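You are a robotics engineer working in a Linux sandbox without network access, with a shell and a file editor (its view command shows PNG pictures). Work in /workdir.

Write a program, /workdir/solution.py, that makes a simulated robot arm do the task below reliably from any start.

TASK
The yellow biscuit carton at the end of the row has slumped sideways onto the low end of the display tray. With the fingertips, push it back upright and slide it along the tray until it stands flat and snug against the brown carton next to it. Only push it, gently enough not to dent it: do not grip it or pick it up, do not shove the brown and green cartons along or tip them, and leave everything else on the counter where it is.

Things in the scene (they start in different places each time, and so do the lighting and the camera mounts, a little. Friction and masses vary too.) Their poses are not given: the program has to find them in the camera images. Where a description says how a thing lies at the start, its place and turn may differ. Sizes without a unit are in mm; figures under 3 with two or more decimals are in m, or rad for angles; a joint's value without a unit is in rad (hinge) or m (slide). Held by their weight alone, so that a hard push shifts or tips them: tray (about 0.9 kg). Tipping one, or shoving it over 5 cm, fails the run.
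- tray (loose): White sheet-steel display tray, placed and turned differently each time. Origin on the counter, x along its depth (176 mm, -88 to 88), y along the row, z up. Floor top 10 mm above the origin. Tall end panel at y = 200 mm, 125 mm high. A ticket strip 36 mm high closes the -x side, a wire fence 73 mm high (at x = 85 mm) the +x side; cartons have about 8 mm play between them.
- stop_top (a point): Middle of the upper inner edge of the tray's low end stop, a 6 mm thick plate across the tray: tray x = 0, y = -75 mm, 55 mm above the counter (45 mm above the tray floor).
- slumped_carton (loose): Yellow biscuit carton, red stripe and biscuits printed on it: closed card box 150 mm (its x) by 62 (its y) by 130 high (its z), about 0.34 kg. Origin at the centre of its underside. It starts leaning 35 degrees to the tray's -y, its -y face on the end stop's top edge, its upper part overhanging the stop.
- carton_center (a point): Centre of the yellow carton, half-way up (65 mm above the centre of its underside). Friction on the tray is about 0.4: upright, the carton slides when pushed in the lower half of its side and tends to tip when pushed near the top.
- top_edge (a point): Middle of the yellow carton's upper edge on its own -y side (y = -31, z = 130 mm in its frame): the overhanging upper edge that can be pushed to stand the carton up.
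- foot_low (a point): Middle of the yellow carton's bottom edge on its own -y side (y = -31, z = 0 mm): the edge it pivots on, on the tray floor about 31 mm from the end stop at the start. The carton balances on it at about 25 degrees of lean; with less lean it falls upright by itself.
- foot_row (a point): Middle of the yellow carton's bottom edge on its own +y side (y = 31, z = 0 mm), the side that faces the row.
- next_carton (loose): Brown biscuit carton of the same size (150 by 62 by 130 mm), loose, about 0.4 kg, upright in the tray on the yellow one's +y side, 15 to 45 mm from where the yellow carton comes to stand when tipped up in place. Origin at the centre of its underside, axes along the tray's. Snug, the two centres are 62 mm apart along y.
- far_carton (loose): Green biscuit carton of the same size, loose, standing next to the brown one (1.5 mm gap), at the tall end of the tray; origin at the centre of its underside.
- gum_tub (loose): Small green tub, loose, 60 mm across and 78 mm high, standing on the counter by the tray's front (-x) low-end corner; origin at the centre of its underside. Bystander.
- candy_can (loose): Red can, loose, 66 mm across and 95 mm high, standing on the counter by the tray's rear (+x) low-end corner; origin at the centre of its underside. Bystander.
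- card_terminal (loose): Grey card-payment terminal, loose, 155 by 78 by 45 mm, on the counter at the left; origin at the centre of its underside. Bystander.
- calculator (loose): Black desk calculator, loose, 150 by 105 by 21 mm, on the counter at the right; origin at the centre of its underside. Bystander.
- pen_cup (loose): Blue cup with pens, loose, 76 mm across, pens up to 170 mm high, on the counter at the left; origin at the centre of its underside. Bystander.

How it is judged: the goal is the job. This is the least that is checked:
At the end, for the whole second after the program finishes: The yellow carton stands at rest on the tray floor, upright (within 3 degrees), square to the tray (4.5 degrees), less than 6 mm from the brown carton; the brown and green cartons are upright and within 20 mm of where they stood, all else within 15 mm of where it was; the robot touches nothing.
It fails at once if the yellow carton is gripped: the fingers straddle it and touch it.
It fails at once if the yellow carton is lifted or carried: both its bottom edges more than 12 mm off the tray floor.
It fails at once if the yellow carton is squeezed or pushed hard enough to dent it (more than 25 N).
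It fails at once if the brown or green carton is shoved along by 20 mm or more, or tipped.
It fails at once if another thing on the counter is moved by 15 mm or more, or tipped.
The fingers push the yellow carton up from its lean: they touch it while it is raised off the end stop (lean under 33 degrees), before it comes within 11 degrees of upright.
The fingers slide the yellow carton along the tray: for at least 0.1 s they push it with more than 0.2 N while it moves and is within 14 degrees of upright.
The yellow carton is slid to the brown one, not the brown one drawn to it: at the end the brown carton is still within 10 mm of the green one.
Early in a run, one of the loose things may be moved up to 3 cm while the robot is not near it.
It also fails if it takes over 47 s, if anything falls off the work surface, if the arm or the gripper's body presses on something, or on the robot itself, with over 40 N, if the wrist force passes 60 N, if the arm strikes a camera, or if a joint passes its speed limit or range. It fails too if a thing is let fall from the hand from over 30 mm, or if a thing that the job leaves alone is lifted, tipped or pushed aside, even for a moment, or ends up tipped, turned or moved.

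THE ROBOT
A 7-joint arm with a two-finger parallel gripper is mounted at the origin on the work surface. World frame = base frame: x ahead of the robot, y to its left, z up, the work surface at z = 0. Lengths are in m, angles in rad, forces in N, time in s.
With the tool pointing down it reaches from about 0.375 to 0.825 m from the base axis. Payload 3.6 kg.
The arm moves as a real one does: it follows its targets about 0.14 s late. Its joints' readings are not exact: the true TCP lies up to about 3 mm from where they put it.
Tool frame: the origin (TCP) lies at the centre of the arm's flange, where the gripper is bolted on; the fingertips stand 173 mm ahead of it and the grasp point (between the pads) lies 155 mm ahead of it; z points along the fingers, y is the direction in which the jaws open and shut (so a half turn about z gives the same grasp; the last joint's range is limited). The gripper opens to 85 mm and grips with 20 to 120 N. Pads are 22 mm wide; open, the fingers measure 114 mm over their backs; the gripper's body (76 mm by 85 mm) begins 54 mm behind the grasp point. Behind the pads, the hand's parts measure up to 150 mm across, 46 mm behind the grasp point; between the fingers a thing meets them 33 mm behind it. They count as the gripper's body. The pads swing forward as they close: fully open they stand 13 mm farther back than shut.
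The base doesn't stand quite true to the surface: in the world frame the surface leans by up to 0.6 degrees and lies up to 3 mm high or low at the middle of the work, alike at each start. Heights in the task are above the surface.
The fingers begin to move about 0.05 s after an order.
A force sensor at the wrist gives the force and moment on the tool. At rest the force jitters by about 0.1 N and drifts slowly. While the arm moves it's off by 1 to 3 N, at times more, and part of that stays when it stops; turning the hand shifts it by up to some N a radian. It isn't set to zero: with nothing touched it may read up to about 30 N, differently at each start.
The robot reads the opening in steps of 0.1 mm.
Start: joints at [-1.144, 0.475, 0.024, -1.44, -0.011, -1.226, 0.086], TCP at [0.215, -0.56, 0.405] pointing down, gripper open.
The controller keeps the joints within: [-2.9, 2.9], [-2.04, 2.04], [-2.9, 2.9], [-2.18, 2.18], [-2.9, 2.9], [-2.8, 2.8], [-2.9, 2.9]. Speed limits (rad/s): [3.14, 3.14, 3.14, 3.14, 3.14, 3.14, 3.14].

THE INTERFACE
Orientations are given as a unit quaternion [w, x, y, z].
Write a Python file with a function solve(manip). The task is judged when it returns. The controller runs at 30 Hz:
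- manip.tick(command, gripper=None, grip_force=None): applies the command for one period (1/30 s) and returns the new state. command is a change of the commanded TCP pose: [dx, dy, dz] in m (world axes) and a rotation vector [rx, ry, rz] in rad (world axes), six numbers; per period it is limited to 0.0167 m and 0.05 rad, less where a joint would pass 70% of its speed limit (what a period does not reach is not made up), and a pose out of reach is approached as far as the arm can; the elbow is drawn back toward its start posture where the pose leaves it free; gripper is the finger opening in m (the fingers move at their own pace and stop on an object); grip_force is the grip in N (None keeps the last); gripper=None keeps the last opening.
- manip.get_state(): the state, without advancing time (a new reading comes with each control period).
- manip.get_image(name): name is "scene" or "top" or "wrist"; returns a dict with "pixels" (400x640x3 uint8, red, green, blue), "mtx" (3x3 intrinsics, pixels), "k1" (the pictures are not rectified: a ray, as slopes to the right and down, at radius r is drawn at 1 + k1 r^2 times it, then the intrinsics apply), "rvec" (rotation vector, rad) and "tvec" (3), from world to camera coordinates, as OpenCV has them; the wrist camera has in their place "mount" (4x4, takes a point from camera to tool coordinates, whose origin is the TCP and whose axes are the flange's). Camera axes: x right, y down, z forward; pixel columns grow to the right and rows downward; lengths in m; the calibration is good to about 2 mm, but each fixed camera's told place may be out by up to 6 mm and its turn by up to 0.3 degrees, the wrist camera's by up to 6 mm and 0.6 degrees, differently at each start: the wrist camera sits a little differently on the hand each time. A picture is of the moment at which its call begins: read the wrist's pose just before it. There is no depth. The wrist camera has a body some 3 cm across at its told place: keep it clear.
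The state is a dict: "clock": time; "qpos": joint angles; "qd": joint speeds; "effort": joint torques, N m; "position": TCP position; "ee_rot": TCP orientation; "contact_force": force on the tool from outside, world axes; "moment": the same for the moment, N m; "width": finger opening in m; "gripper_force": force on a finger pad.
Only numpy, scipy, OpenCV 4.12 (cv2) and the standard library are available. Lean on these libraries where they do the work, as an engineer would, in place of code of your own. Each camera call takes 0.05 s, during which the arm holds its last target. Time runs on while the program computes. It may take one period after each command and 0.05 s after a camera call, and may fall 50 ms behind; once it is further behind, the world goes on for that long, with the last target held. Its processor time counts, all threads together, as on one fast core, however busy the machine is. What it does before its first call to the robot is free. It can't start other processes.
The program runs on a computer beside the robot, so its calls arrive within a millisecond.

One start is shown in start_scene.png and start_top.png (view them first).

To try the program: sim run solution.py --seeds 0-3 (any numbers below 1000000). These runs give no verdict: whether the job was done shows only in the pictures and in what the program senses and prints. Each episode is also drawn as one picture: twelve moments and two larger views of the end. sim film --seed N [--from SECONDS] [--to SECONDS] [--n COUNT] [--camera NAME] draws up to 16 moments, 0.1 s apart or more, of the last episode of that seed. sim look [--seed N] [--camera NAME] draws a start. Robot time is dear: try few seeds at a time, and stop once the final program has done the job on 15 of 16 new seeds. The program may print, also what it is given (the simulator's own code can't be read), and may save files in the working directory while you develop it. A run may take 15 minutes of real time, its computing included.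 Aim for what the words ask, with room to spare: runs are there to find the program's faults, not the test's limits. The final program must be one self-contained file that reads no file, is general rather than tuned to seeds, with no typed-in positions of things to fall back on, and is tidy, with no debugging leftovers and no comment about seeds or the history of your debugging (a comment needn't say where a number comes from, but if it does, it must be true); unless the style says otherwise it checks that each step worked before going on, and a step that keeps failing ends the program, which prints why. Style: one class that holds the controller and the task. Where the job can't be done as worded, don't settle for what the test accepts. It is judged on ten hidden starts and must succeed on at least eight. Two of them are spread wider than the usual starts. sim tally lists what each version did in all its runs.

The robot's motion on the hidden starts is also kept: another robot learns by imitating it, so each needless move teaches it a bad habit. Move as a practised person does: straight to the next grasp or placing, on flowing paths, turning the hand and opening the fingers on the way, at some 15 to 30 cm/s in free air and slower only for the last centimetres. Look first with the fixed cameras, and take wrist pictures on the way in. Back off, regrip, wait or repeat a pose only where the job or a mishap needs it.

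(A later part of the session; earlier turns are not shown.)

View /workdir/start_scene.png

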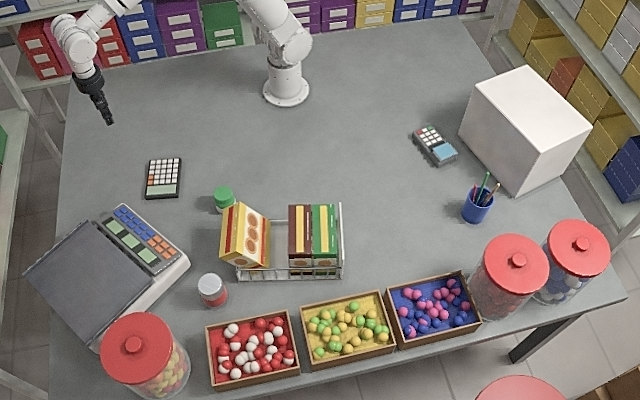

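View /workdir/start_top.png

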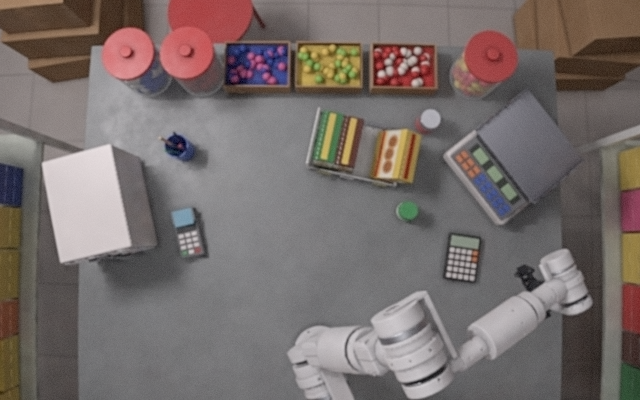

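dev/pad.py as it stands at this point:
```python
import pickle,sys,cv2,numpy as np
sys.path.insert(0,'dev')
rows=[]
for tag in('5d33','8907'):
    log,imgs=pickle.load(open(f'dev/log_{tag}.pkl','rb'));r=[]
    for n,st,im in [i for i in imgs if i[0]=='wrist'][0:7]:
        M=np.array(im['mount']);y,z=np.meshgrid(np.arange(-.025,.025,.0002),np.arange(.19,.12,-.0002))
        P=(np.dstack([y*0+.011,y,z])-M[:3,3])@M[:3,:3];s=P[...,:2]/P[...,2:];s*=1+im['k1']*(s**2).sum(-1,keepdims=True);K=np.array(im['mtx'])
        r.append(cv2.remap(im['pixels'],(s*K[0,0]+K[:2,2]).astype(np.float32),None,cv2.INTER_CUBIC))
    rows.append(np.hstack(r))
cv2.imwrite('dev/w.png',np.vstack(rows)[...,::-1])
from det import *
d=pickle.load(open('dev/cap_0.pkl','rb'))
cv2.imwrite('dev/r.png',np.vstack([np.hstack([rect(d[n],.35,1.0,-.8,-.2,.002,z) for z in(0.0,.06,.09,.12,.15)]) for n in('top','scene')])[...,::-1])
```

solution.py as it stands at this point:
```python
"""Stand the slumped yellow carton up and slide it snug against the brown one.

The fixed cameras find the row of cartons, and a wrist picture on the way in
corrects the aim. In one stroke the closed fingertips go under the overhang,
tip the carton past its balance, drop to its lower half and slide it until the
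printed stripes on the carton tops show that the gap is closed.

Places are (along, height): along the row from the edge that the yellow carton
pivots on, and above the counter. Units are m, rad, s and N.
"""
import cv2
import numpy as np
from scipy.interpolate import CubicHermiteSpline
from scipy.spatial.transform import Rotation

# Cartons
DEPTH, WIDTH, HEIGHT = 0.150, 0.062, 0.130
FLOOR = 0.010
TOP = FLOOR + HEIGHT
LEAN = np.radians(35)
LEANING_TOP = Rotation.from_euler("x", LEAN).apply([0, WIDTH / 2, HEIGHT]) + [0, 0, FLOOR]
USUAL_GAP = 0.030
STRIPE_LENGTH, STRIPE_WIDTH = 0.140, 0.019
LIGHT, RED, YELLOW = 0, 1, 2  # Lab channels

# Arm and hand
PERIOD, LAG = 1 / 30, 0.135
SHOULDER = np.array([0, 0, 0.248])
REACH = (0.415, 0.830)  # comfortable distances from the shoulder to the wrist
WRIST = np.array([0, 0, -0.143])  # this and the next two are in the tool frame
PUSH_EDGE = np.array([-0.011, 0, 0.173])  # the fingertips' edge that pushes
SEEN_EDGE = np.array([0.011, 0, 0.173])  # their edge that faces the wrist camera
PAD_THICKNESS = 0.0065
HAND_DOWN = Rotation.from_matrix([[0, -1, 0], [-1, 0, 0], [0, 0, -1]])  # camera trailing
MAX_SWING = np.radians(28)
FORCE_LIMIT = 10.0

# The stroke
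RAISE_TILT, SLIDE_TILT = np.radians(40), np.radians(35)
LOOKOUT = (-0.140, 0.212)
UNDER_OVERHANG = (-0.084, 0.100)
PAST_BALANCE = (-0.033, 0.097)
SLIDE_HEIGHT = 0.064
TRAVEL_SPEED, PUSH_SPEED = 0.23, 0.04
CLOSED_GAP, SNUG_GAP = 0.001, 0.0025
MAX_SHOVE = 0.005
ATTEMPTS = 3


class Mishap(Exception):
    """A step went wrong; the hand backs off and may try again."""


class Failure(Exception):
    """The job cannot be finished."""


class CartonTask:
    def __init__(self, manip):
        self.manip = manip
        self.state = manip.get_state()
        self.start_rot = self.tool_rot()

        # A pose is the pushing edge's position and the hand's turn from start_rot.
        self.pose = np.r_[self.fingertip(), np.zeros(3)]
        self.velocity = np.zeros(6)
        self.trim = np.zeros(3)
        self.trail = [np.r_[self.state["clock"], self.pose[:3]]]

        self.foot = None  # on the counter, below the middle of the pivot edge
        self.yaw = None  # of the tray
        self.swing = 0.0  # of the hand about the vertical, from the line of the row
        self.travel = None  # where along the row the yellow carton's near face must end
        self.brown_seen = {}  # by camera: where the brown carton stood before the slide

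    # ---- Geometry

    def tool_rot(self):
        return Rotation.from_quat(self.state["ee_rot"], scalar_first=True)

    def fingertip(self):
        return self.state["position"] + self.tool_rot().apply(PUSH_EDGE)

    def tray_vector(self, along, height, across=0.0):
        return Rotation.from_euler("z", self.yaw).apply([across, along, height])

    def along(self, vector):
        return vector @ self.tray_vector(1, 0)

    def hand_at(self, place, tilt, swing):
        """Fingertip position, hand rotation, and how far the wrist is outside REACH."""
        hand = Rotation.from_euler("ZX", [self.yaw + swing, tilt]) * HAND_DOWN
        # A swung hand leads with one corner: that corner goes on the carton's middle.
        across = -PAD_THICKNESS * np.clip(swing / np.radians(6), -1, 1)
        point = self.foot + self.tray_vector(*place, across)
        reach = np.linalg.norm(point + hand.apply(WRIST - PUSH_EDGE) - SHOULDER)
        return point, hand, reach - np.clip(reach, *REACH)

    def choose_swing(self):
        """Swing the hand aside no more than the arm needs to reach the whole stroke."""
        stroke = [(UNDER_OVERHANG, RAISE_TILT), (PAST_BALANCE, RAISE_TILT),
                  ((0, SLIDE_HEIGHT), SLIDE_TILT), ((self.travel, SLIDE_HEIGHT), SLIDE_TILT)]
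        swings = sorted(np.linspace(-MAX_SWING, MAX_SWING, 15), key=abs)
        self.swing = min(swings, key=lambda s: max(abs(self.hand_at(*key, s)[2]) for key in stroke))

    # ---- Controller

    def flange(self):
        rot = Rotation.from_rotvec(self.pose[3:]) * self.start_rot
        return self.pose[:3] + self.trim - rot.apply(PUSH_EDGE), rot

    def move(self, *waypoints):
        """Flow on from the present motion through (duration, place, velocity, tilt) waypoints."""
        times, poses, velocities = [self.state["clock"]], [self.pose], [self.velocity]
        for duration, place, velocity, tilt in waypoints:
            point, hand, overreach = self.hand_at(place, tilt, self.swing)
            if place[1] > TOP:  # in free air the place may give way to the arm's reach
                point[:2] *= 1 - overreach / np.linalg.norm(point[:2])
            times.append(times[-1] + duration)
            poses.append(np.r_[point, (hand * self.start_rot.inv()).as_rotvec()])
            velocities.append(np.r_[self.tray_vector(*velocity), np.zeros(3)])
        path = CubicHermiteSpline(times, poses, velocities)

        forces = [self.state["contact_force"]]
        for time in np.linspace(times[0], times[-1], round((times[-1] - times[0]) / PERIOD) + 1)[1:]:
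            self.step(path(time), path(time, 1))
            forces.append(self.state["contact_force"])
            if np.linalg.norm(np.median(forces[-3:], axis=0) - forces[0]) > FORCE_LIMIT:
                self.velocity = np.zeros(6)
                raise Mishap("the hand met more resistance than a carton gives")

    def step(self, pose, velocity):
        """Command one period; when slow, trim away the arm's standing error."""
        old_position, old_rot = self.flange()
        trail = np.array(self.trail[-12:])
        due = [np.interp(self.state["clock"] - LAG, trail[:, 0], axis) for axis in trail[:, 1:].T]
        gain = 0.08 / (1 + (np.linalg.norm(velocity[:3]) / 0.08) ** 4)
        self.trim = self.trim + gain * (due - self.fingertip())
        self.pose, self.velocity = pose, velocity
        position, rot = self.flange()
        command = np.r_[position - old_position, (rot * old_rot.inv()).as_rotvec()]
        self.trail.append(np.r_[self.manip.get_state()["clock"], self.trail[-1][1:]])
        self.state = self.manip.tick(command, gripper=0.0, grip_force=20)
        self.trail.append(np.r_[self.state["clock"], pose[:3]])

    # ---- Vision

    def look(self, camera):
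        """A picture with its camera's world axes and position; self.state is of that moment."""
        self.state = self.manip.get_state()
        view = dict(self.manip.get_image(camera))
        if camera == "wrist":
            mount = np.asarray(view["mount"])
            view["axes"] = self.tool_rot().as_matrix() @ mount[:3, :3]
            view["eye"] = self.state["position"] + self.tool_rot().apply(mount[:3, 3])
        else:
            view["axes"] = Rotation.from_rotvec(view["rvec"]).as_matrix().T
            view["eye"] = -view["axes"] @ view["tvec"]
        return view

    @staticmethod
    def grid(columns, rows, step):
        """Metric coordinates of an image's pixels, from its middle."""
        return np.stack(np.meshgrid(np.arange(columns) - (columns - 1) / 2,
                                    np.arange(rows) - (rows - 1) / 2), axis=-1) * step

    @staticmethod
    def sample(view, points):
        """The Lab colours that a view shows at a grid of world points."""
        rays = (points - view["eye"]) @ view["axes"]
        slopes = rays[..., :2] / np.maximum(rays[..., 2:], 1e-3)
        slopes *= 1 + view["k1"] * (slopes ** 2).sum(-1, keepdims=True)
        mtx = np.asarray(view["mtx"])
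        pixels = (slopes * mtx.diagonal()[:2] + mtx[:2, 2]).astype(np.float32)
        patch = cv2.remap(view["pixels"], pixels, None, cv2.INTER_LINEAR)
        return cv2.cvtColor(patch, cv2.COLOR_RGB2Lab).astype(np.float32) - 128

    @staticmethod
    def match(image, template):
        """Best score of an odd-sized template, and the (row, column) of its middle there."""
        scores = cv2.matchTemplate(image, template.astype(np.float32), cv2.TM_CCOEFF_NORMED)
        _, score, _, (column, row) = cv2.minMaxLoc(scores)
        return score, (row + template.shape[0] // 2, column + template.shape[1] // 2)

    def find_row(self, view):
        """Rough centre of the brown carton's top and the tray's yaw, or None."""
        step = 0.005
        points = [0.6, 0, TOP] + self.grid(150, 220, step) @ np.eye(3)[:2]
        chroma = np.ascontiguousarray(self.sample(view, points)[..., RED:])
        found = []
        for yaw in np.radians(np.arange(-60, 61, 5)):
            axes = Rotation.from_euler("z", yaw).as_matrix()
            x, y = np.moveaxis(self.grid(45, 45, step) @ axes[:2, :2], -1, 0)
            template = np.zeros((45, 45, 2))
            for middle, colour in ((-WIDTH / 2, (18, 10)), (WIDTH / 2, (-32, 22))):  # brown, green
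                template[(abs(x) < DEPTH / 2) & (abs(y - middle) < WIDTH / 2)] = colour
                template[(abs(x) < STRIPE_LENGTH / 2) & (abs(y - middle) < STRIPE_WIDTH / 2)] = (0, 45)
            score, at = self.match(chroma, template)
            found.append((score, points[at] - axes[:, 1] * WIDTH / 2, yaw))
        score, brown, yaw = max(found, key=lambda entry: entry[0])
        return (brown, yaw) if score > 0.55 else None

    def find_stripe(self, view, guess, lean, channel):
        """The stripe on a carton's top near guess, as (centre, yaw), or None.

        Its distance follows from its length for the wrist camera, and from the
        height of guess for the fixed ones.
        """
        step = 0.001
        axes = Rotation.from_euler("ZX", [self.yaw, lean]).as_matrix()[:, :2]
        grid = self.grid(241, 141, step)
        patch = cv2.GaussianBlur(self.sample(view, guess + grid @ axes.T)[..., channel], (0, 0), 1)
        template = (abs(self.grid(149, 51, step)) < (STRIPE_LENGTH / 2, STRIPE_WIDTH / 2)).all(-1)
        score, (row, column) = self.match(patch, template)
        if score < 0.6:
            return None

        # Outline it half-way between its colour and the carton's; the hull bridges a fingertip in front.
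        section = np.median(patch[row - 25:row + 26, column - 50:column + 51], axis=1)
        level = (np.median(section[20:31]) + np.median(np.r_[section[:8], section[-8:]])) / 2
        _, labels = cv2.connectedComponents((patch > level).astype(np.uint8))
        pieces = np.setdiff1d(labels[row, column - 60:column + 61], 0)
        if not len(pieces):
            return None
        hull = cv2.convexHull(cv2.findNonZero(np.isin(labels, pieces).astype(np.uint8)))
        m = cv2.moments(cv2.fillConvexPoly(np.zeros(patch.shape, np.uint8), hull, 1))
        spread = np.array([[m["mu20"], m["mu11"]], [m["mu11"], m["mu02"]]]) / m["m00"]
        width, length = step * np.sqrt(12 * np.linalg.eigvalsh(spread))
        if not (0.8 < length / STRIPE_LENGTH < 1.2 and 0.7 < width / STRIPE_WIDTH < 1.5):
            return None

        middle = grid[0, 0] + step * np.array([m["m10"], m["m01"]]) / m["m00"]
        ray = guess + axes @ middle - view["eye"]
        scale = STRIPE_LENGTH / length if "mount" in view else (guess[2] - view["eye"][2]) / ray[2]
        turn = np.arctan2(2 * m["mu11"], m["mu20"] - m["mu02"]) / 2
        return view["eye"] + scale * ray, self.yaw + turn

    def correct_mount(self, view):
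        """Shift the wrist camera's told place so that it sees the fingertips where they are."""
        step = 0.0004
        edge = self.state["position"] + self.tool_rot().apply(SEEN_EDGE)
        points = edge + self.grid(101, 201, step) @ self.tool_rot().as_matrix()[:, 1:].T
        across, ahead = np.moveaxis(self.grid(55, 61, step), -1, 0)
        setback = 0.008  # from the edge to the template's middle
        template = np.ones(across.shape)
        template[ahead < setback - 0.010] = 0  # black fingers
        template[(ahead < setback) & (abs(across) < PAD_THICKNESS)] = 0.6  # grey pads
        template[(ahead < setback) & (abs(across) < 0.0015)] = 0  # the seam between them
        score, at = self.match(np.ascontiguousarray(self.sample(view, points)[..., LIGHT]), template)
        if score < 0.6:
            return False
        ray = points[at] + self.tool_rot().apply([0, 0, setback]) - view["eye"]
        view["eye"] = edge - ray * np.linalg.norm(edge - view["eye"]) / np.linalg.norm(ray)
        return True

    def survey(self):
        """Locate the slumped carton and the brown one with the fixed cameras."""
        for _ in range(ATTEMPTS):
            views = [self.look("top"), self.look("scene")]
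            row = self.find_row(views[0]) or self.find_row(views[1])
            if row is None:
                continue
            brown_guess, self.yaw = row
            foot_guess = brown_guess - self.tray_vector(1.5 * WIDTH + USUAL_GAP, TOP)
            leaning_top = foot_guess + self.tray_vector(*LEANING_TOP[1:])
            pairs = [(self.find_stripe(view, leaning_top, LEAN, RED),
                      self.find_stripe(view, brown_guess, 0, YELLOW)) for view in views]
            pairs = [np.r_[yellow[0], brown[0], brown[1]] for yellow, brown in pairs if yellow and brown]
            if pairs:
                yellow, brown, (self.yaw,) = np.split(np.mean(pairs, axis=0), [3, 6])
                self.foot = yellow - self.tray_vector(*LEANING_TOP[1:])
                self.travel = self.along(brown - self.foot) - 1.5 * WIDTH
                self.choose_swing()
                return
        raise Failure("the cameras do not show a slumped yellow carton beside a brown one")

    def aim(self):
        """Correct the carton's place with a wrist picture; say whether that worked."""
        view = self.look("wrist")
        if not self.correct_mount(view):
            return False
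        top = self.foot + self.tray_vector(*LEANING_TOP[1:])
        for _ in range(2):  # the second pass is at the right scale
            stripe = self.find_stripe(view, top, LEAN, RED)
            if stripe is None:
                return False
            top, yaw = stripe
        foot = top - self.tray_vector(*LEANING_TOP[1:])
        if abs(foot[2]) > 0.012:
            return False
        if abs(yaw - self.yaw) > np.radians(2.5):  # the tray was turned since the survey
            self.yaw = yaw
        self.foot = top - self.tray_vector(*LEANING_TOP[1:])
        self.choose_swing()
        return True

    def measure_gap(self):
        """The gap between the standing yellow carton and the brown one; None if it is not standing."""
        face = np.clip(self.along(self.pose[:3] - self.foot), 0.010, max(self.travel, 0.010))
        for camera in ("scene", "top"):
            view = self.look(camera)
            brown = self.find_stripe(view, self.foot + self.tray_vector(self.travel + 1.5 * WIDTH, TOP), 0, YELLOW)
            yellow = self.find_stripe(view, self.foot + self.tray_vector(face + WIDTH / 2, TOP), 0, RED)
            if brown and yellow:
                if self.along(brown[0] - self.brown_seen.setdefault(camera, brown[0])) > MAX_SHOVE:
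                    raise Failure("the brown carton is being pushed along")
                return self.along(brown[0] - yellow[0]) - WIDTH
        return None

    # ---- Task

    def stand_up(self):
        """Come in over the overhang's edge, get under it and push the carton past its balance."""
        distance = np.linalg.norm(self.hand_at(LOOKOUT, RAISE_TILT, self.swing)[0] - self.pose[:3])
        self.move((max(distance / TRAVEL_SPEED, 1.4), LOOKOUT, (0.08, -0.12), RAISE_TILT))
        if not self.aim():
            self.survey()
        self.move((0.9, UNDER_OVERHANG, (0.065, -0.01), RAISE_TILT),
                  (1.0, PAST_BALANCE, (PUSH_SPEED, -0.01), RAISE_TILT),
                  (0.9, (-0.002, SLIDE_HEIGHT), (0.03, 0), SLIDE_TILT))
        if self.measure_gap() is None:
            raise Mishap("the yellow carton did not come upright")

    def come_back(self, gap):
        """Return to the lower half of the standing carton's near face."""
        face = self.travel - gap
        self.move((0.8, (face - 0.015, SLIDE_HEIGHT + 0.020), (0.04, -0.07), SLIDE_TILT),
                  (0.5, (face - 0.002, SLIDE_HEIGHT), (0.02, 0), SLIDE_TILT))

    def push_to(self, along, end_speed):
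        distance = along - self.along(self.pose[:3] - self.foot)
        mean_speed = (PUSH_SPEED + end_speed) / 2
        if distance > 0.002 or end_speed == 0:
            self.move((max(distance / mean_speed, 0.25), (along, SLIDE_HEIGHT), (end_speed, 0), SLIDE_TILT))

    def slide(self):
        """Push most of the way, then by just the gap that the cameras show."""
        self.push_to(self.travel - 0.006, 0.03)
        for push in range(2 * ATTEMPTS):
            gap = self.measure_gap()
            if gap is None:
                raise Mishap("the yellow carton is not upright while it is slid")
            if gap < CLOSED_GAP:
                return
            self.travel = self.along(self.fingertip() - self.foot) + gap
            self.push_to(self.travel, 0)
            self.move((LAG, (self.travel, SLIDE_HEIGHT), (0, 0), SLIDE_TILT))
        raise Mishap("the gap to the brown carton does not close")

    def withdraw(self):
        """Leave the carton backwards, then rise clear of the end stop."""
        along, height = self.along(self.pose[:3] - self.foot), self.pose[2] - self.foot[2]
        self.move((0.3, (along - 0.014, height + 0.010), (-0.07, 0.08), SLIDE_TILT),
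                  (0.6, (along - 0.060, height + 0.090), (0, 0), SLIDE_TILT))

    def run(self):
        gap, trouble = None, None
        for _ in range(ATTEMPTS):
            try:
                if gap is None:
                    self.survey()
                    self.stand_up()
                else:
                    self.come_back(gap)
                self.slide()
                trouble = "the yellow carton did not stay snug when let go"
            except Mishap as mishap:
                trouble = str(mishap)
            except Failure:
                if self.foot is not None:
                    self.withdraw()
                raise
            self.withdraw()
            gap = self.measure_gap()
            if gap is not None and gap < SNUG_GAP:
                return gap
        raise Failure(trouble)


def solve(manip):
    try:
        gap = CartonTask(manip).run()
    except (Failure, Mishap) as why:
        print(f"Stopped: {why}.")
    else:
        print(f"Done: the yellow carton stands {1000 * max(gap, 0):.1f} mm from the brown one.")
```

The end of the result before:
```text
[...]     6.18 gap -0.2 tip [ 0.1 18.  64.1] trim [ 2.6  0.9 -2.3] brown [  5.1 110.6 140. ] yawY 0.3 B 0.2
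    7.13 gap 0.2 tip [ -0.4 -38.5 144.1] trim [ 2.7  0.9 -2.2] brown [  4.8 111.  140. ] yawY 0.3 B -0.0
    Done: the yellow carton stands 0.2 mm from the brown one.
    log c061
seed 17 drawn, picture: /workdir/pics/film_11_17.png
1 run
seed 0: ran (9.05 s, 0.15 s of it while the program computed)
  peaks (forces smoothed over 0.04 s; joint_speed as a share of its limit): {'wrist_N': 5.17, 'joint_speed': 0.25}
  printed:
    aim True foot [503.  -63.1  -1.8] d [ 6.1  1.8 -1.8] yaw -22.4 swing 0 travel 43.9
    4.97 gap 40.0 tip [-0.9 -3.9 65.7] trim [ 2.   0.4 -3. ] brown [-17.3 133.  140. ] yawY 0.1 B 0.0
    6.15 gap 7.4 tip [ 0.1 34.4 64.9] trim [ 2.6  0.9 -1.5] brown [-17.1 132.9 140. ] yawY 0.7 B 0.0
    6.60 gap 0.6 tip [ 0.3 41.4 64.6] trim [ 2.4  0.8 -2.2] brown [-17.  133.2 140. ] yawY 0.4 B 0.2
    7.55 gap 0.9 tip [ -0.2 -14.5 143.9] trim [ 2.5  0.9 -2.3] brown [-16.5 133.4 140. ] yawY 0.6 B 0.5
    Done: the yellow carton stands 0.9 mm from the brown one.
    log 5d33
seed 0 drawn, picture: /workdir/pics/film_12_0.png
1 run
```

```bash
cd /workdir; python3 -c "import matplotlib" ; cat > dev/plot.py <<'E'
import pickle,sys,cv2,numpy as np
from scipy.spatial.transform import Rotation as R
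out=[]
for tag in sys.argv[1:]:
    log,imgs=pickle.load(open(f'dev/log_{tag}.pkl','rb'))
    t=np.array([s['clock'] for c,s in log]);tip=np.array([s['position']+R.from_quat(s['ee_rot'],scalar_first=True).apply([-.011,0,.173]) for c,s in log])
    z=R.from_quat(log[-1][1]['ee_rot'],scalar_first=True).apply([0,0,1]);y=np.r_[z[:2],0]/np.linalg.norm(z[:2]);T=np.array([np.cross(y,[0,0,1]),y,[0,0,1]])
    v=np.diff(tip@T.T,axis=0)/np.diff(t)[:,None];F=(np.array([s['contact_force'] for c,s in log])-log[0][1]['contact_force'])@T.T
    im=np.full((400,1800,3),255,np.uint8)
    for k in np.arange(-.2,.36,.05): cv2.line(im,(0,int(250-k*700)),(1800,int(250-k*700)),(220,)*3 if abs(k)>1e-6 else (0,0,0))
    for n,s,i in imgs: cv2.line(im,(int(s['clock']*200),0),(int(s['clock']*200),400),(200,200,0))
    for k in range(9): cv2.putText(im,str(k),(k*200,395),0,.5,(0,0,0))
    for a,c in zip(v.T,((0,0,255),(0,160,0),(255,0,0))): cv2.polylines(im,[np.int32(np.c_[t[1:]*200,250-a*700])],0,c,1,16)
    cv2.polylines(im,[np.int32(np.c_[t*200,80-F[:,1]*10])],0,(0,0,0),1,16)
    out.append(im)
cv2.imwrite('dev/w.png',np.vstack(out))
E
python3 dev/plot.py c061 5d33 6454
```

View /workdir/dev/w.png

View /workdir/pics/film_11_17.png

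```text
Traceback (most recent call last):
  File "<string>", line 1, in <module>
    import matplotlib
ModuleNotFoundError: No module named 'matplotlib'
```

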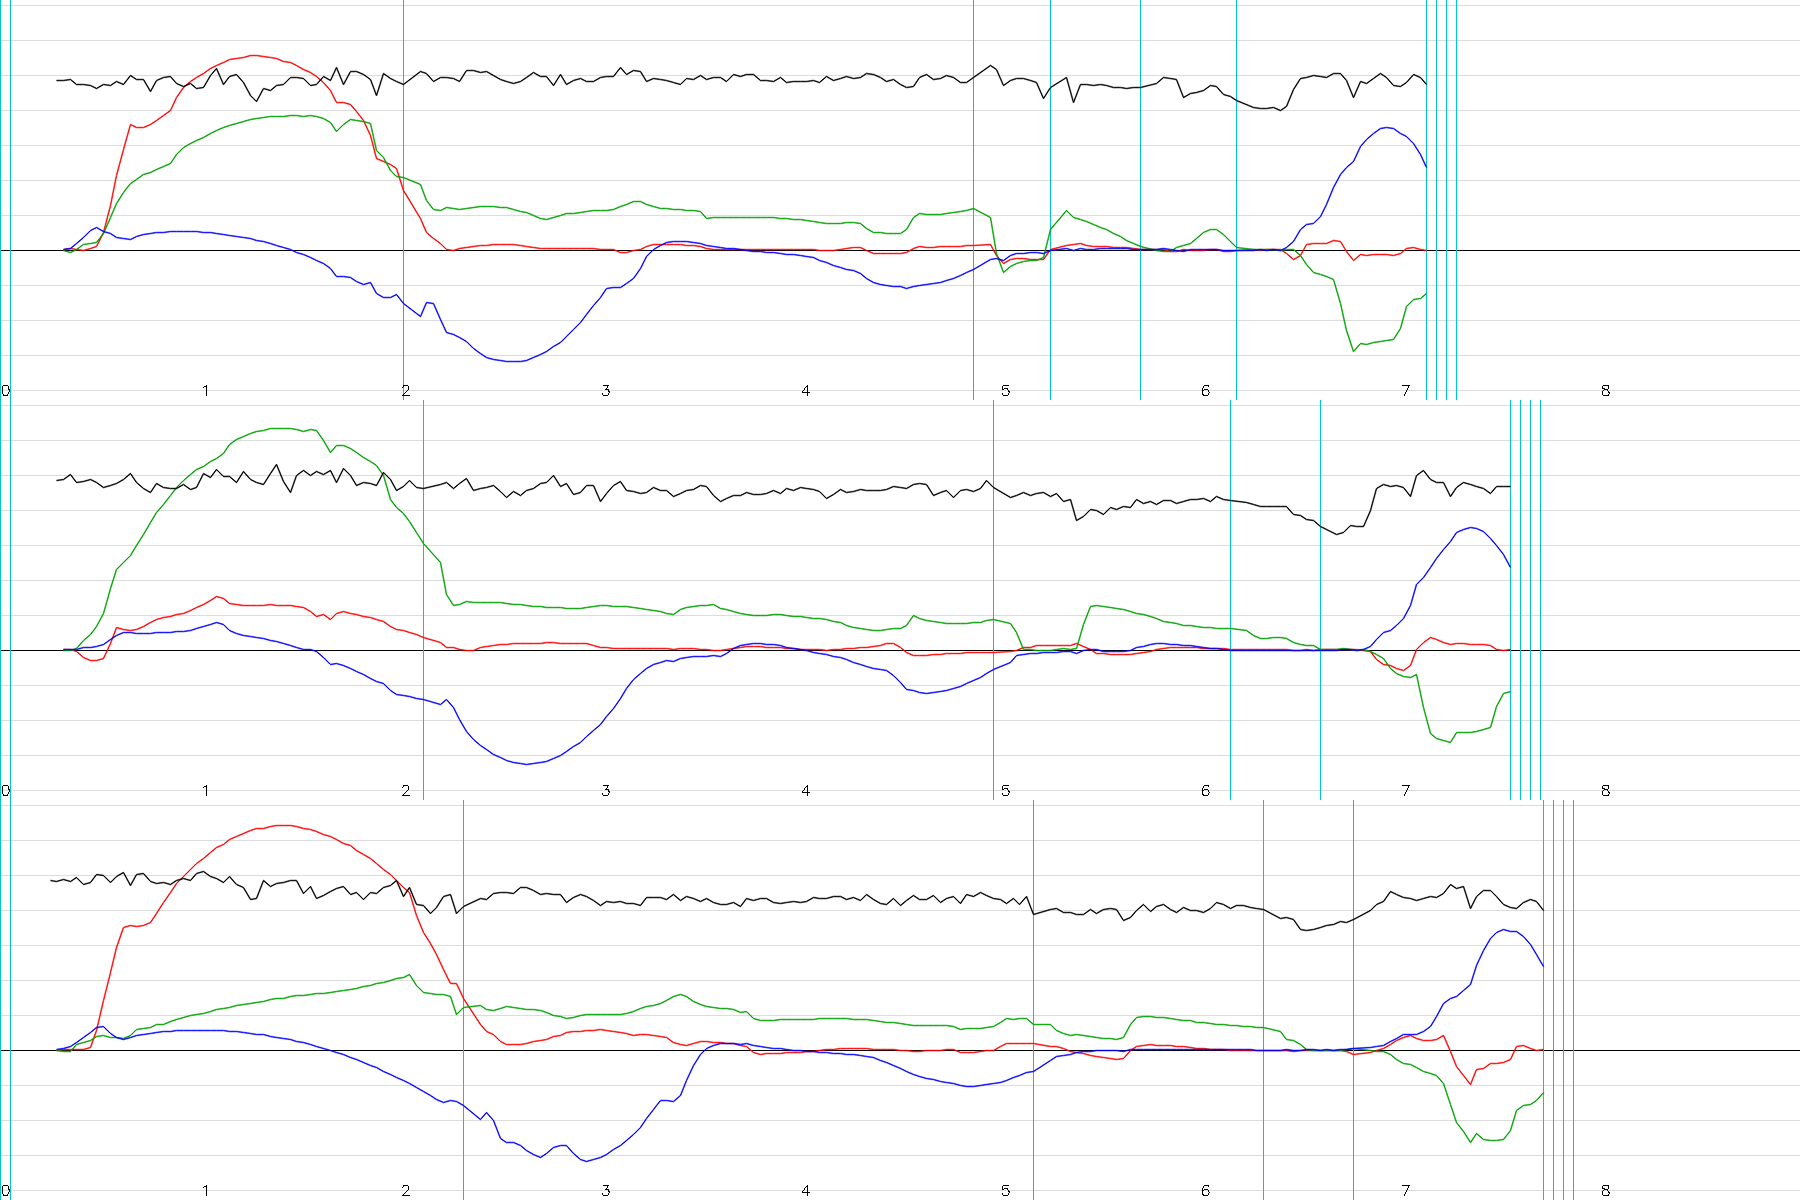

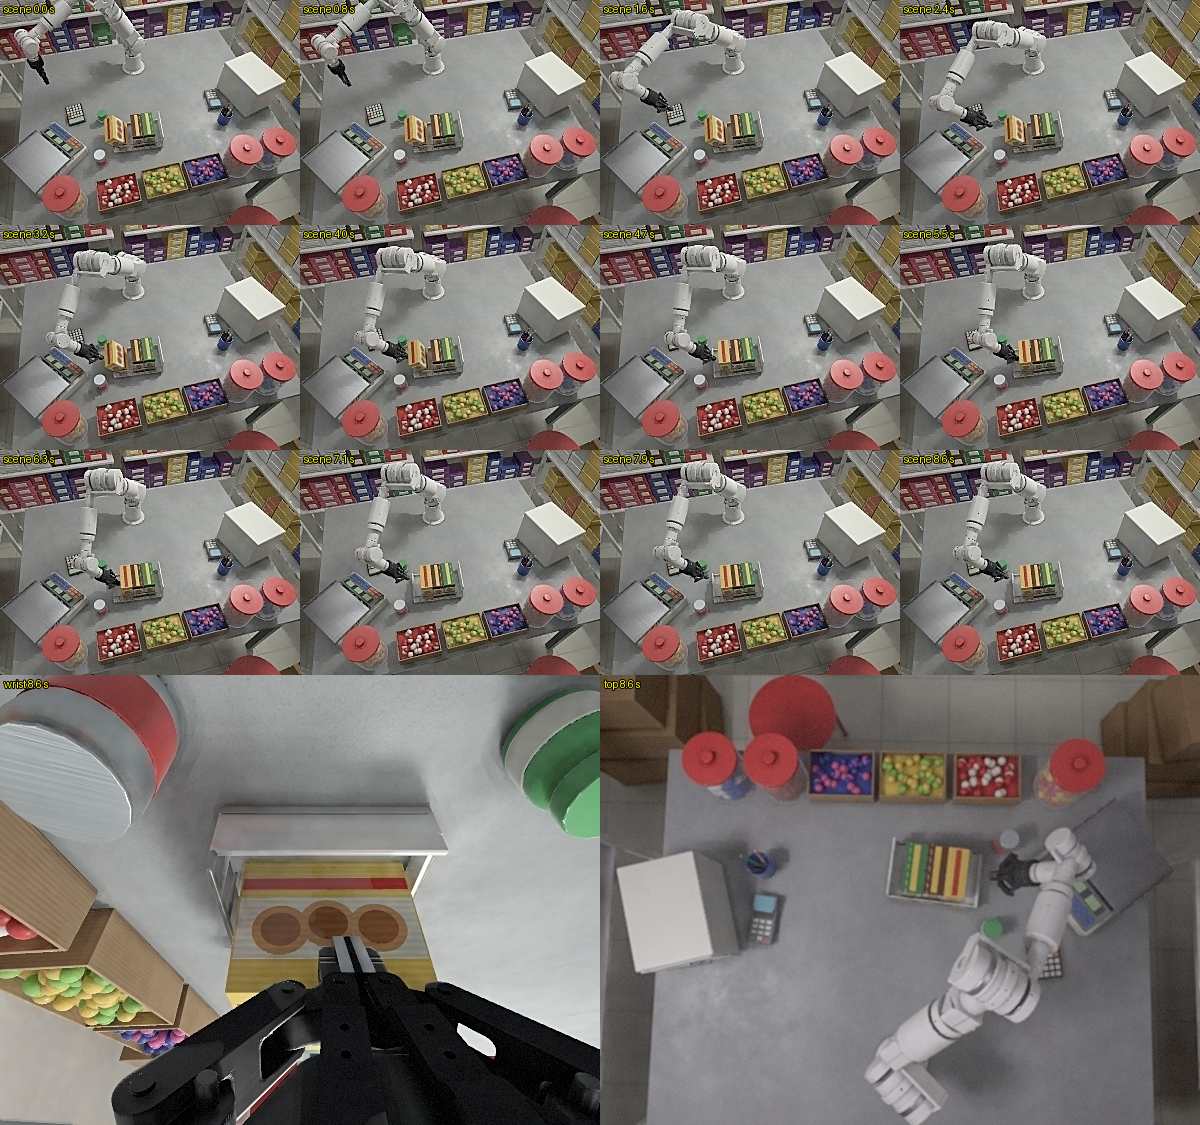

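```bash
cd /workdir; python3 - <<'E'
s=open('solution.py').read()
def rep(a,b,n=1):
    global s
    assert s.count(a)>=1,a
    s=s.replace(a,b)
rep('''LIGHT, RED, YELLOW = 0, 1, 2  # Lab channels
''','''# Colours are Lab (a, b); a stripe's contrast is its colour less its carton's.
BROWN, GREEN, YELLOW = (18, 10), (-32, 22), (0, 45)
RED_ON_YELLOW, YELLOW_ON_BROWN = (30, -15), (-12, 30)
''')
rep('''RAISE_TILT, SLIDE_TILT = np.radians(40), np.radians(35)
LOOKOUT = (-0.140, 0.212)
''','''TILT = np.radians(37)  # of the fingers from the vertical, so that only their tips touch
LOOKOUT = (-0.135, 0.220)  # from here the wrist camera sees the leaning carton's top
''')
rep("TRAVEL_SPEED, PUSH_SPEED = 0.23, 0.04\n","TRAVEL_SPEED, PUSH_SPEED, CLOSING_SPEED = 0.23, 0.04, 0.02\n")
rep("CLOSED_GAP, SNUG_GAP = 0.001, 0.0025","LAST_GAP, CLOSED_GAP, SNUG_GAP = 0.008, 0.001, 0.0025")
rep("def hand_at(self, place, tilt, swing)","def hand_at(self, place, swing)")
rep("[self.yaw + swing, tilt]","[self.yaw + swing, TILT]")
rep('''[(UNDER_OVERHANG, RAISE_TILT), (PAST_BALANCE, RAISE_TILT),
                  ((0, SLIDE_HEIGHT), SLIDE_TILT), ((self.travel, SLIDE_HEIGHT), SLIDE_TILT)]''','''[UNDER_OVERHANG, PAST_BALANCE, (0, SLIDE_HEIGHT), (self.travel, SLIDE_HEIGHT)]''')
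rep("self.hand_at(*key, s)[2]) for key in stroke","self.hand_at(place, s)[2]) for place in stroke")
rep("(duration, place, velocity, tilt)","(duration, place, velocity)")
rep("duration, place, velocity, tilt in","duration, place, velocity in")
rep("self.hand_at(place, tilt, self.swing)","self.hand_at(place, self.swing)")
rep('[self.state["clock"]], [self.pose], [self.velocity]','[0], [self.pose], [self.velocity]')
rep("np.linspace(times[0], times[-1], round((times[-1] - times[0]) / PERIOD) + 1)","np.linspace(0, times[-1], round(times[-1] / PERIOD) + 1)")
rep(", RAISE_TILT","");rep(", SLIDE_TILT","")
rep('''        scores = cv2.matchTemplate(image, template.astype(np.float32), cv2.TM_CCOEFF_NORMED)''','''        scores = cv2.matchTemplate(np.ascontiguousarray(image), template.astype(np.float32), cv2.TM_CCOEFF_NORMED)''')
rep("np.ascontiguousarray(self.sample(view, points)[..., RED:])","self.sample(view, points)[..., 1:]")
rep("np.ascontiguousarray(self.sample(view, points)[..., LIGHT])","self.sample(view, points)[..., 0]")
rep("((-WIDTH / 2, (18, 10)), (WIDTH / 2, (-32, 22))):  # brown, green","((-WIDTH / 2, BROWN), (WIDTH / 2, GREEN)):")
rep("STRIPE_WIDTH / 2)] = (0, 45)","STRIPE_WIDTH / 2)] = YELLOW")
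rep('''lean, channel):
        """The stripe on a carton's top near guess, as (centre, yaw), or None.

        Its distance follows from its length for the wrist camera, and from the
        height of guess for the fixed ones.
        """''','''lean, contrast):
        """The stripe on a carton's top near guess and at its height, as (centre, yaw), or None."""''')
rep("patch = cv2.GaussianBlur(self.sample(view, guess + grid @ axes.T)[..., channel], (0, 0), 1)","chroma = cv2.GaussianBlur(self.sample(view, guess + grid @ axes.T), (0, 0), 1)[..., 1:]")
rep('''self.match(patch, template)
        if score < 0.6:''','''self.match(chroma, template[..., None] * contrast)
        if score < 0.55:''')
rep("        section = np.median","        patch = chroma[..., np.argmax(contrast)]\n        section = np.median")
rep('''        scale = STRIPE_LENGTH / length if "mount" in view else (guess[2] - view["eye"][2]) / ray[2]
''','''        scale = (guess[2] - view["eye"][2]) / ray[2]
        if "mount" in view:  # close up, its length tells its distance as well as its height does
            scale = (scale + STRIPE_LENGTH / length) / 2
''')
rep("LEAN, RED)","LEAN, RED_ON_YELLOW)");rep("0, YELLOW)","0, YELLOW_ON_BROWN)");rep("0, RED)","0, RED_ON_YELLOW)")
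a=s.index("        top = self.foot + self.tray_vector(*LEANING_TOP[1:])");b=s.index("    def measure_gap")
s=s[:a]+'''        top = self.foot + self.tray_vector(*LEANING_TOP[1:])
        for _ in range(2):  # the second pass is at the right scale
            stripe = self.find_stripe(view, np.r_[top[:2], LEANING_TOP[2]], LEAN, RED_ON_YELLOW)
            if stripe is None:
                return False
            top, yaw = stripe
        if abs(top[2] - LEANING_TOP[2]) > 0.008:
            return False
        if abs(yaw - self.yaw) > np.radians(2.5):  # the tray was turned since the survey
            self.yaw = yaw
        self.foot = top - self.tray_vector(*LEANING_TOP[1:])
        self.choose_swing()
        return True

'''+s[b:]
a=s.index("    def measure_gap");b=s.index("def solve")
s=s[:a]+'''    def measure_gap(self):
        """The gap between the standing yellow carton and the brown one; None if it is not standing."""
        brown_guess = self.foot + self.tray_vector(self.travel + 1.5 * WIDTH, TOP)
        yellow_guess = self.foot + self.tray_vector((self.travel + WIDTH) / 2, TOP)
        for camera in ("scene", "top"):
            view = self.look(camera)
            brown = self.find_stripe(view, brown_guess, 0, YELLOW_ON_BROWN)
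            yellow = self.find_stripe(view, yellow_guess, 0, RED_ON_YELLOW)
            if brown and yellow:
                if self.along(brown[0] - self.brown_seen.setdefault(camera, brown[0])) > MAX_SHOVE:
                    raise Failure("the brown carton is being pushed along")
                return self.along(brown[0] - yellow[0]) - WIDTH
        return None

    # ---- Task

    def stand_up(self):
        """Come down behind the overhang, get under it and push the carton past its balance."""
        distance = np.linalg.norm(self.hand_at(LOOKOUT, self.swing)[0] - self.pose[:3])
        self.move((max(distance / TRAVEL_SPEED, 1.4), LOOKOUT, (0.07, -0.12)))
        if not self.aim():
            self.survey()
        self.move((0.9, UNDER_OVERHANG, (0.065, -0.01)),
                  (1.0, PAST_BALANCE, (PUSH_SPEED, -0.01)),
                  (0.8, (-0.002, SLIDE_HEIGHT), (PUSH_SPEED, 0)))
        gap = self.measure_gap()
        if gap is None:
            raise Mishap("the yellow carton did not come upright")
        self.travel = min(self.travel, gap)

    def come_back(self, gap):
        """Return to the lower half of the standing carton's near face."""
        face = self.travel - gap
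        self.move((0.8, (face - 0.015, SLIDE_HEIGHT + 0.020), (0.04, -0.07)),
                  (0.5, (face - 0.002, SLIDE_HEIGHT), (CLOSING_SPEED, 0)))

    def push_to(self, along, end_speed):
        distance = along - self.along(self.pose[:3] - self.foot)
        speed = max(self.along(self.velocity[:3]), CLOSING_SPEED)
        if distance > 0:
            self.move((max(2 * distance / (speed + end_speed), 0.1), (along, SLIDE_HEIGHT), (end_speed, 0)))

    def slide(self):
        """Push most of the way, then by no more than the gap that the cameras show."""
        self.push_to(self.travel - LAST_GAP / 2, 1.5 * CLOSING_SPEED)
        for _ in range(8):
            gap = self.measure_gap()
            if gap is None:
                raise Mishap("the yellow carton is not upright while it is slid")
            if gap < CLOSED_GAP:
                return
            self.travel = self.along(self.fingertip() - self.foot) + gap
            if gap > LAST_GAP:  # the fingers may not have reached the carton yet
                self.push_to(self.travel - 0.002, CLOSING_SPEED)
            else:
                self.push_to(self.travel, 0)
                self.move((LAG, (self.travel, SLIDE_HEIGHT), (0, 0)))
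        raise Mishap("the gap to the brown carton does not close")

    def withdraw(self):
        """If the fingers are down at the carton, leave it backwards and rise clear of the end stop."""
        if self.pose[2] < TOP:
            along, height = self.along(self.pose[:3] - self.foot), self.pose[2] - self.foot[2]
            self.move((0.3, (along - 0.014, height + 0.010), (-0.07, 0.08)),
                      (0.6, (along - 0.060, height + 0.090), (0, 0)))

    def run(self):
        gap, trouble = None, None
        for _ in range(ATTEMPTS):
            try:
                if gap is None:
                    self.survey()
                    self.stand_up()
                else:
                    self.come_back(gap)
                self.slide()
                trouble = "the yellow carton is not snug when let go"
            except Mishap as mishap:
                trouble = str(mishap)
            finally:
                self.withdraw()
            gap = self.measure_gap()
            if gap is not None and gap < SNUG_GAP:
                return gap
            print(f"Attempt failed: {trouble}.")
        raise Failure(trouble)


'''+s[b:]
open('solution.py','w').write(s)
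E
cat > dev/col.py <<'E'
import pickle,sys,glob,numpy as np
sys.path.insert(0,'.')
from solution import *
np.set_printoptions(precision=0,suppress=True,linewidth=200)
class M:
    def get_state(s): return s.st
    def get_image(s,n): return s.im[n]
def mm(i,tp):
    r=CartonTask.match(i,tp)
    if tp.shape[:2]==(51,149):
        y,x=r[1];sc.append('%.2f%s'%(r[0],i[y-5:y+5,x-50:x+50].mean((0,1))-np.r_[i[y-24:y-15,x-50:x+50],i[y+15:y+24,x-50:x+50]].mean((0,1))))
    return r
for f in sorted(glob.glob('dev/cap_*.pkl')):
    d=pickle.load(open(f,'rb'));m=M();m.st=d['state'];m.im=d;t=CartonTask(m);t.match=mm;sc=[];t.survey();print(*sc, t.measure_gap(),*sc[4:])
for f in sorted(glob.glob('dev/log_*.pkl')):
    log,imgs=pickle.load(open(f,'rb'));m=M();m.st=imgs[0][1];m.im={n:i for n,s,i in imgs[:2]};t=CartonTask(m);t.survey();t.match=mm;sc=[]
    if f.endswith('8907.pkl'): continue
    f0=t.foot.copy();m.st=imgs[2][1];m.im={'wrist':imgs[2][2]};ok=t.aim();d=1000*Rotation.from_euler('z',-t.yaw).apply(t.foot-f0)
    m.im={n:i for n,s,i in imgs[-3:]};print(f,ok,d,t.measure_gap(),*sc)
    F=np.array([s['contact_force'] for c,s in log]);print(np.linalg.norm(F-F[0],axis=1).max())
E
python3 dev/col.py
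```

```text
0.81[23. -4.] 0.84[-9. 26.] 0.83[30. -5.] 0.86[-13.  28.] None 0.86[-14.  28.] 0.31[10. -4.] 0.84[-9. 26.] 0.34[ 8. -5.]
0.78[21. -4.] 0.85[-8. 25.] 0.84[35. -8.] 0.85[-12.  28.] None 0.86[-12.  28.] 0.40[  6. -12.] 0.85[-8. 25.] 0.34[ 9. -3.]
0.79[23. -4.] 0.84[-9. 27.] 0.87[ 35. -10.] 0.84[-10.  24.] None 0.84[-10.  24.] 0.44[  6. -14.] 0.84[-9. 27.] 0.34[10. -2.]
0.79[23. -4.] 0.83[-9. 26.] 0.80[22. -5.] 0.85[-9. 26.] None 0.87[-9. 26.] 0.33[ 9. -1.] 0.85[-9. 26.] 0.33[ 7. -5.]
0.80[23. -3.] 0.83[-8. 24.] 0.85[24. -6.] 0.87[-8. 25.] None 0.88[-8. 25.] 0.36[ 8. -2.] 0.84[-8. 24.] 0.32[ 5. -5.]
0.81[23. -4.] 0.85[-9. 25.] 0.86[33. -7.] 0.87[-11.  27.] None 0.87[-11.  27.] 0.20[6. 2.] 0.85[-9. 25.] 0.31[ 7. -5.]
dev/log_5d33.pkl True [ 6.  1. -1.] 0.0007172971524786603 0.90[ 41. -14.] 0.89[ 41. -14.] 0.87[-9. 25.] 0.88[ 34. -11.]
7.63389179778892
dev/log_6454.pkl True [ 1.  7. -2.] 0.00016756894572869663 0.90[ 47. -15.] 0.92[ 47. -15.] 0.87[-6. 25.] 0.87[ 32. -10.]
5.183827618313195
dev/log_9e4b.pkl True [ 5. -5. -2.] -8.969133118798961e-05 0.90[ 54. -15.] 0.90[ 54. -15.] 0.87[-10.  24.] 0.88[ 38. -11.]
5.04478460633414
dev/log_c061.pkl True [ 3. -5. -0.] 3.351578379930109e-05 0.89[ 37. -14.] 0.89[ 37. -14.] 0.87[-10.  26.] 0.88[ 37. -12.]
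3.8913930900836826
```

```bash
cd /workdir; sed -i 's/= (30, -15), (-12, 30)/= (30, -8), (-10, 26)/' solution.py; python3 - <<'E'
s=open('solution.py').read()
s=s.replace('''        if self.pose[2] < TOP:
''','''        self.velocity = np.zeros(6)
        if self.pose[2] < TOP:
''').replace('''                self.velocity = np.zeros(6)
                raise Mishap''','''                raise Mishap''')
open('solution.py','w').write(s)
E
cat solution.py dev/wrap.py > dev/run.py; sim run dev/run.py --seeds 16,17,23,35
```

```text
seed 16: ran (12.9 s, 0.15 s of it while the program computed)
  peaks (forces smoothed over 0.04 s; joint_speed as a share of its limit): {'wrist_N': 3.75, 'joint_speed': 0.21}
  printed:
    aim True foot [440.2  -9.7  -0.4] d [-0.  -0.2 -0.4] yaw -7.1 swing 0 travel 38.8
    5.00 gap 30.3 tip [-0.3 -7.5 66.4] trim [ 2.2  0.1 -2.7] brown [  2.3 137.8 140. ] yawY 0.2 B -0.1
    5.85 gap 14.7 tip [ 0.2 22.6 64.6] trim [ 2.8  0.4 -1.5] brown [  1.7 138.  140. ] yawY 0.2 B 0.1
    6.27 gap 4.4 tip [ 0.2 32.5 64.5] trim [ 2.5  0.2 -2.1] brown [  0.3 137.6 140. ] yawY 0.0 B 0.2
    6.62 gap 0.1 tip [ 0.1 37.6 64.3] trim [ 2.4  0.  -2.3] brown [  0.3 137.6 140. ] yawY 0.1 B 0.3
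    7.57 gap 3.6 tip [  0.1 -20.1 144.1] trim [ 2.5 -0.2 -2.3] brown [ -0.4 137.6 140. ] yawY -0.1 B 0.2
    Attempt failed: the yellow carton is not snug when let go.
    9.02 gap 3.6 tip [ 0.1 29.1 64.4] trim [ 2.4 -0.7 -2.7] brown [  0.4 137.7 140. ] yawY -0.1 B 0.2
    9.20 gap 3.5 tip [ 0.  31.9 63.8] trim [ 2.4 -0.2 -2.7] brown [  0.7 137.8 140. ] yawY -0.3 B 0.4
    9.65 gap 3.7 tip [-0.1 35.1 63.6] trim [ 2.4 -0.1 -2.4] brown [  1.1 137.8 140. ] yawY -0.0 B 0.3
    10.17 gap 3.5 tip [-0.3 36.1 63.1] trim [ 2.6  0.7 -1.7] brown [  0.  137.5 140. ] yawY -0.1 B 0.2
    10.45 gap 0.4 tip [ 0.3 38.5 64.3] trim [ 2.5  2.1 -1.5] brown [ -0.2 137.6 140. ] yawY -0.0 B 0.3
    11.40 gap -0.2 tip [ -0.1 -14.9 144.7] trim [ 2.5  1.2 -1.8] brown [ -0.7 137.8 140. ] yawY 0.2 B 0.2
    Done: the yellow carton stands 0.0 mm from the brown one.
    log 4f6e
seed 17: ran (8.37 s, 0.15 s of it while the program computed)
  peaks (forces smoothed over 0.04 s; joint_speed as a share of its limit): {'wrist_N': 2.82, 'joint_speed': 0.26}
  printed:
    aim True foot [ 579.6 -204.2   -0. ] d [ 2.5 -5.5 -0. ] yaw -5.9 swing 0 travel 15.5
    4.80 gap 12.0 tip [-0.9 -9.9 66.5] trim [ 2.1  0.  -3.4] brown [  5.5 111.2 140. ] yawY 0.1 B -0.2
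    5.15 gap 13.6 tip [-0.9  4.8 60.4] trim [ 2.8  1.4 -2.4] brown [  5.7 111.  140. ] yawY 0.1 B 0.1
    5.53 gap 4.6 tip [ 0.3 13.8 64.5] trim [ 2.9  0.6 -1.2] brown [  5.6 111.3 140. ] yawY 0.7 B -0.2
    5.92 gap -0.0 tip [ 0.2 18.2 64.8] trim [ 2.6  0.4 -1.9] brown [  5.8 111.  140. ] yawY 0.2 B 0.1
    6.87 gap -0.1 tip [ -0.6 -39.  144.1] trim [ 2.7  0.7 -2.1] brown [  5.9 111.  140. ] yawY 0.1 B 0.1
    Done: the yellow carton stands 0.0 mm from the brown one.
    log c061
seed 23: ran (9.35 s, 0.17 s of it while the program computed)
  peaks (forces smoothed over 0.04 s; joint_speed as a share of its limit): {'wrist_N': 2.76, 'joint_speed': 0.21}
  printed:
    aim True foot [461.2  99.5  -0.1] d [ 0.7 -0.2 -0.1] yaw -18.0 swing 4 travel 29.3
    5.45 gap 20.2 tip [-3.6 -8.3 66.9] trim [ 1.8  0.5 -2.3] brown [ -3.9 123.9 140. ] yawY 0.1 B 0.1
    6.03 gap 17.2 tip [-5.7 12.1 63.5] trim [ 2.9  1.1 -2.1] brown [ -4.1 123.8 140. ] yawY -0.0 B 0.1
    6.52 gap 4.3 tip [-4.  25.  64.3] trim [ 2.9  0.5 -2.2] brown [ -3.4 123.9 140. ] yawY 1.0 B 0.2
    6.90 gap 0.8 tip [-4.  28.9 64.1] trim [ 2.7  0.3 -2.4] brown [ -3.8 124.1 140. ] yawY 0.8 B 0.1
    7.85 gap 0.9 tip [ -2.7 -27.8 143.9] trim [ 2.3  0.7 -2.1] brown [ -3.5 124.2 140. ] yawY 0.8 B 0.2
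    Done: the yellow carton stands 0.9 mm from the brown one.
    log c972
seed 35: ran (9.17 s, 0.12 s of it while the program computed)
  peaks (forces smoothed over 0.04 s; joint_speed as a share of its limit): {'wrist_N': 2.02, 'joint_speed': 0.21}
  printed:
    aim True foot [ 555.2 -137.1   -2.9] d [ 0.6  7.1 -2.9] yaw 20.5 swing 0 travel 42.8
    5.07 gap 36.6 tip [ -2.2 -10.6  67.5] trim [ 2.2  0.1 -3.5] brown [  2.4 127.  140. ] yawY -0.2 B 0.1
    6.12 gap 9.9 tip [ 0.3 28.5 64.7] trim [ 2.3 -0.7 -2. ] brown [  1.4 126.6 140. ] yawY -0.3 B -0.1
    6.33 gap 4.8 tip [ 0.1 33.4 64.4] trim [ 2.2 -0.6 -2.2] brown [  1.5 126.9 140. ] yawY -0.4 B -0.1
    6.72 gap 0.7 tip [ 0.  38.1 64. ] trim [ 2.1 -0.5 -2.4] brown [  2. 127. 140.] yawY -0.3 B 0.1
    7.67 gap 0.3 tip [ -2.  -18.9 142.4] trim [ 2.6 -0.3 -1.8] brown [  2.6 126.8 140. ] yawY -0.5 B -0.1
    Done: the yellow carton stands 0.3 mm from the brown one.
    log 6454
seed 16 drawn, picture: /workdir/pics/film_16_16.png
seed 17 drawn, picture: /workdir/pics/film_16_17.png
seed 23 drawn, picture: /workdir/pics/film_16_23.png
seed 35 drawn, picture: /workdir/pics/film_16_35.png
4 run
```

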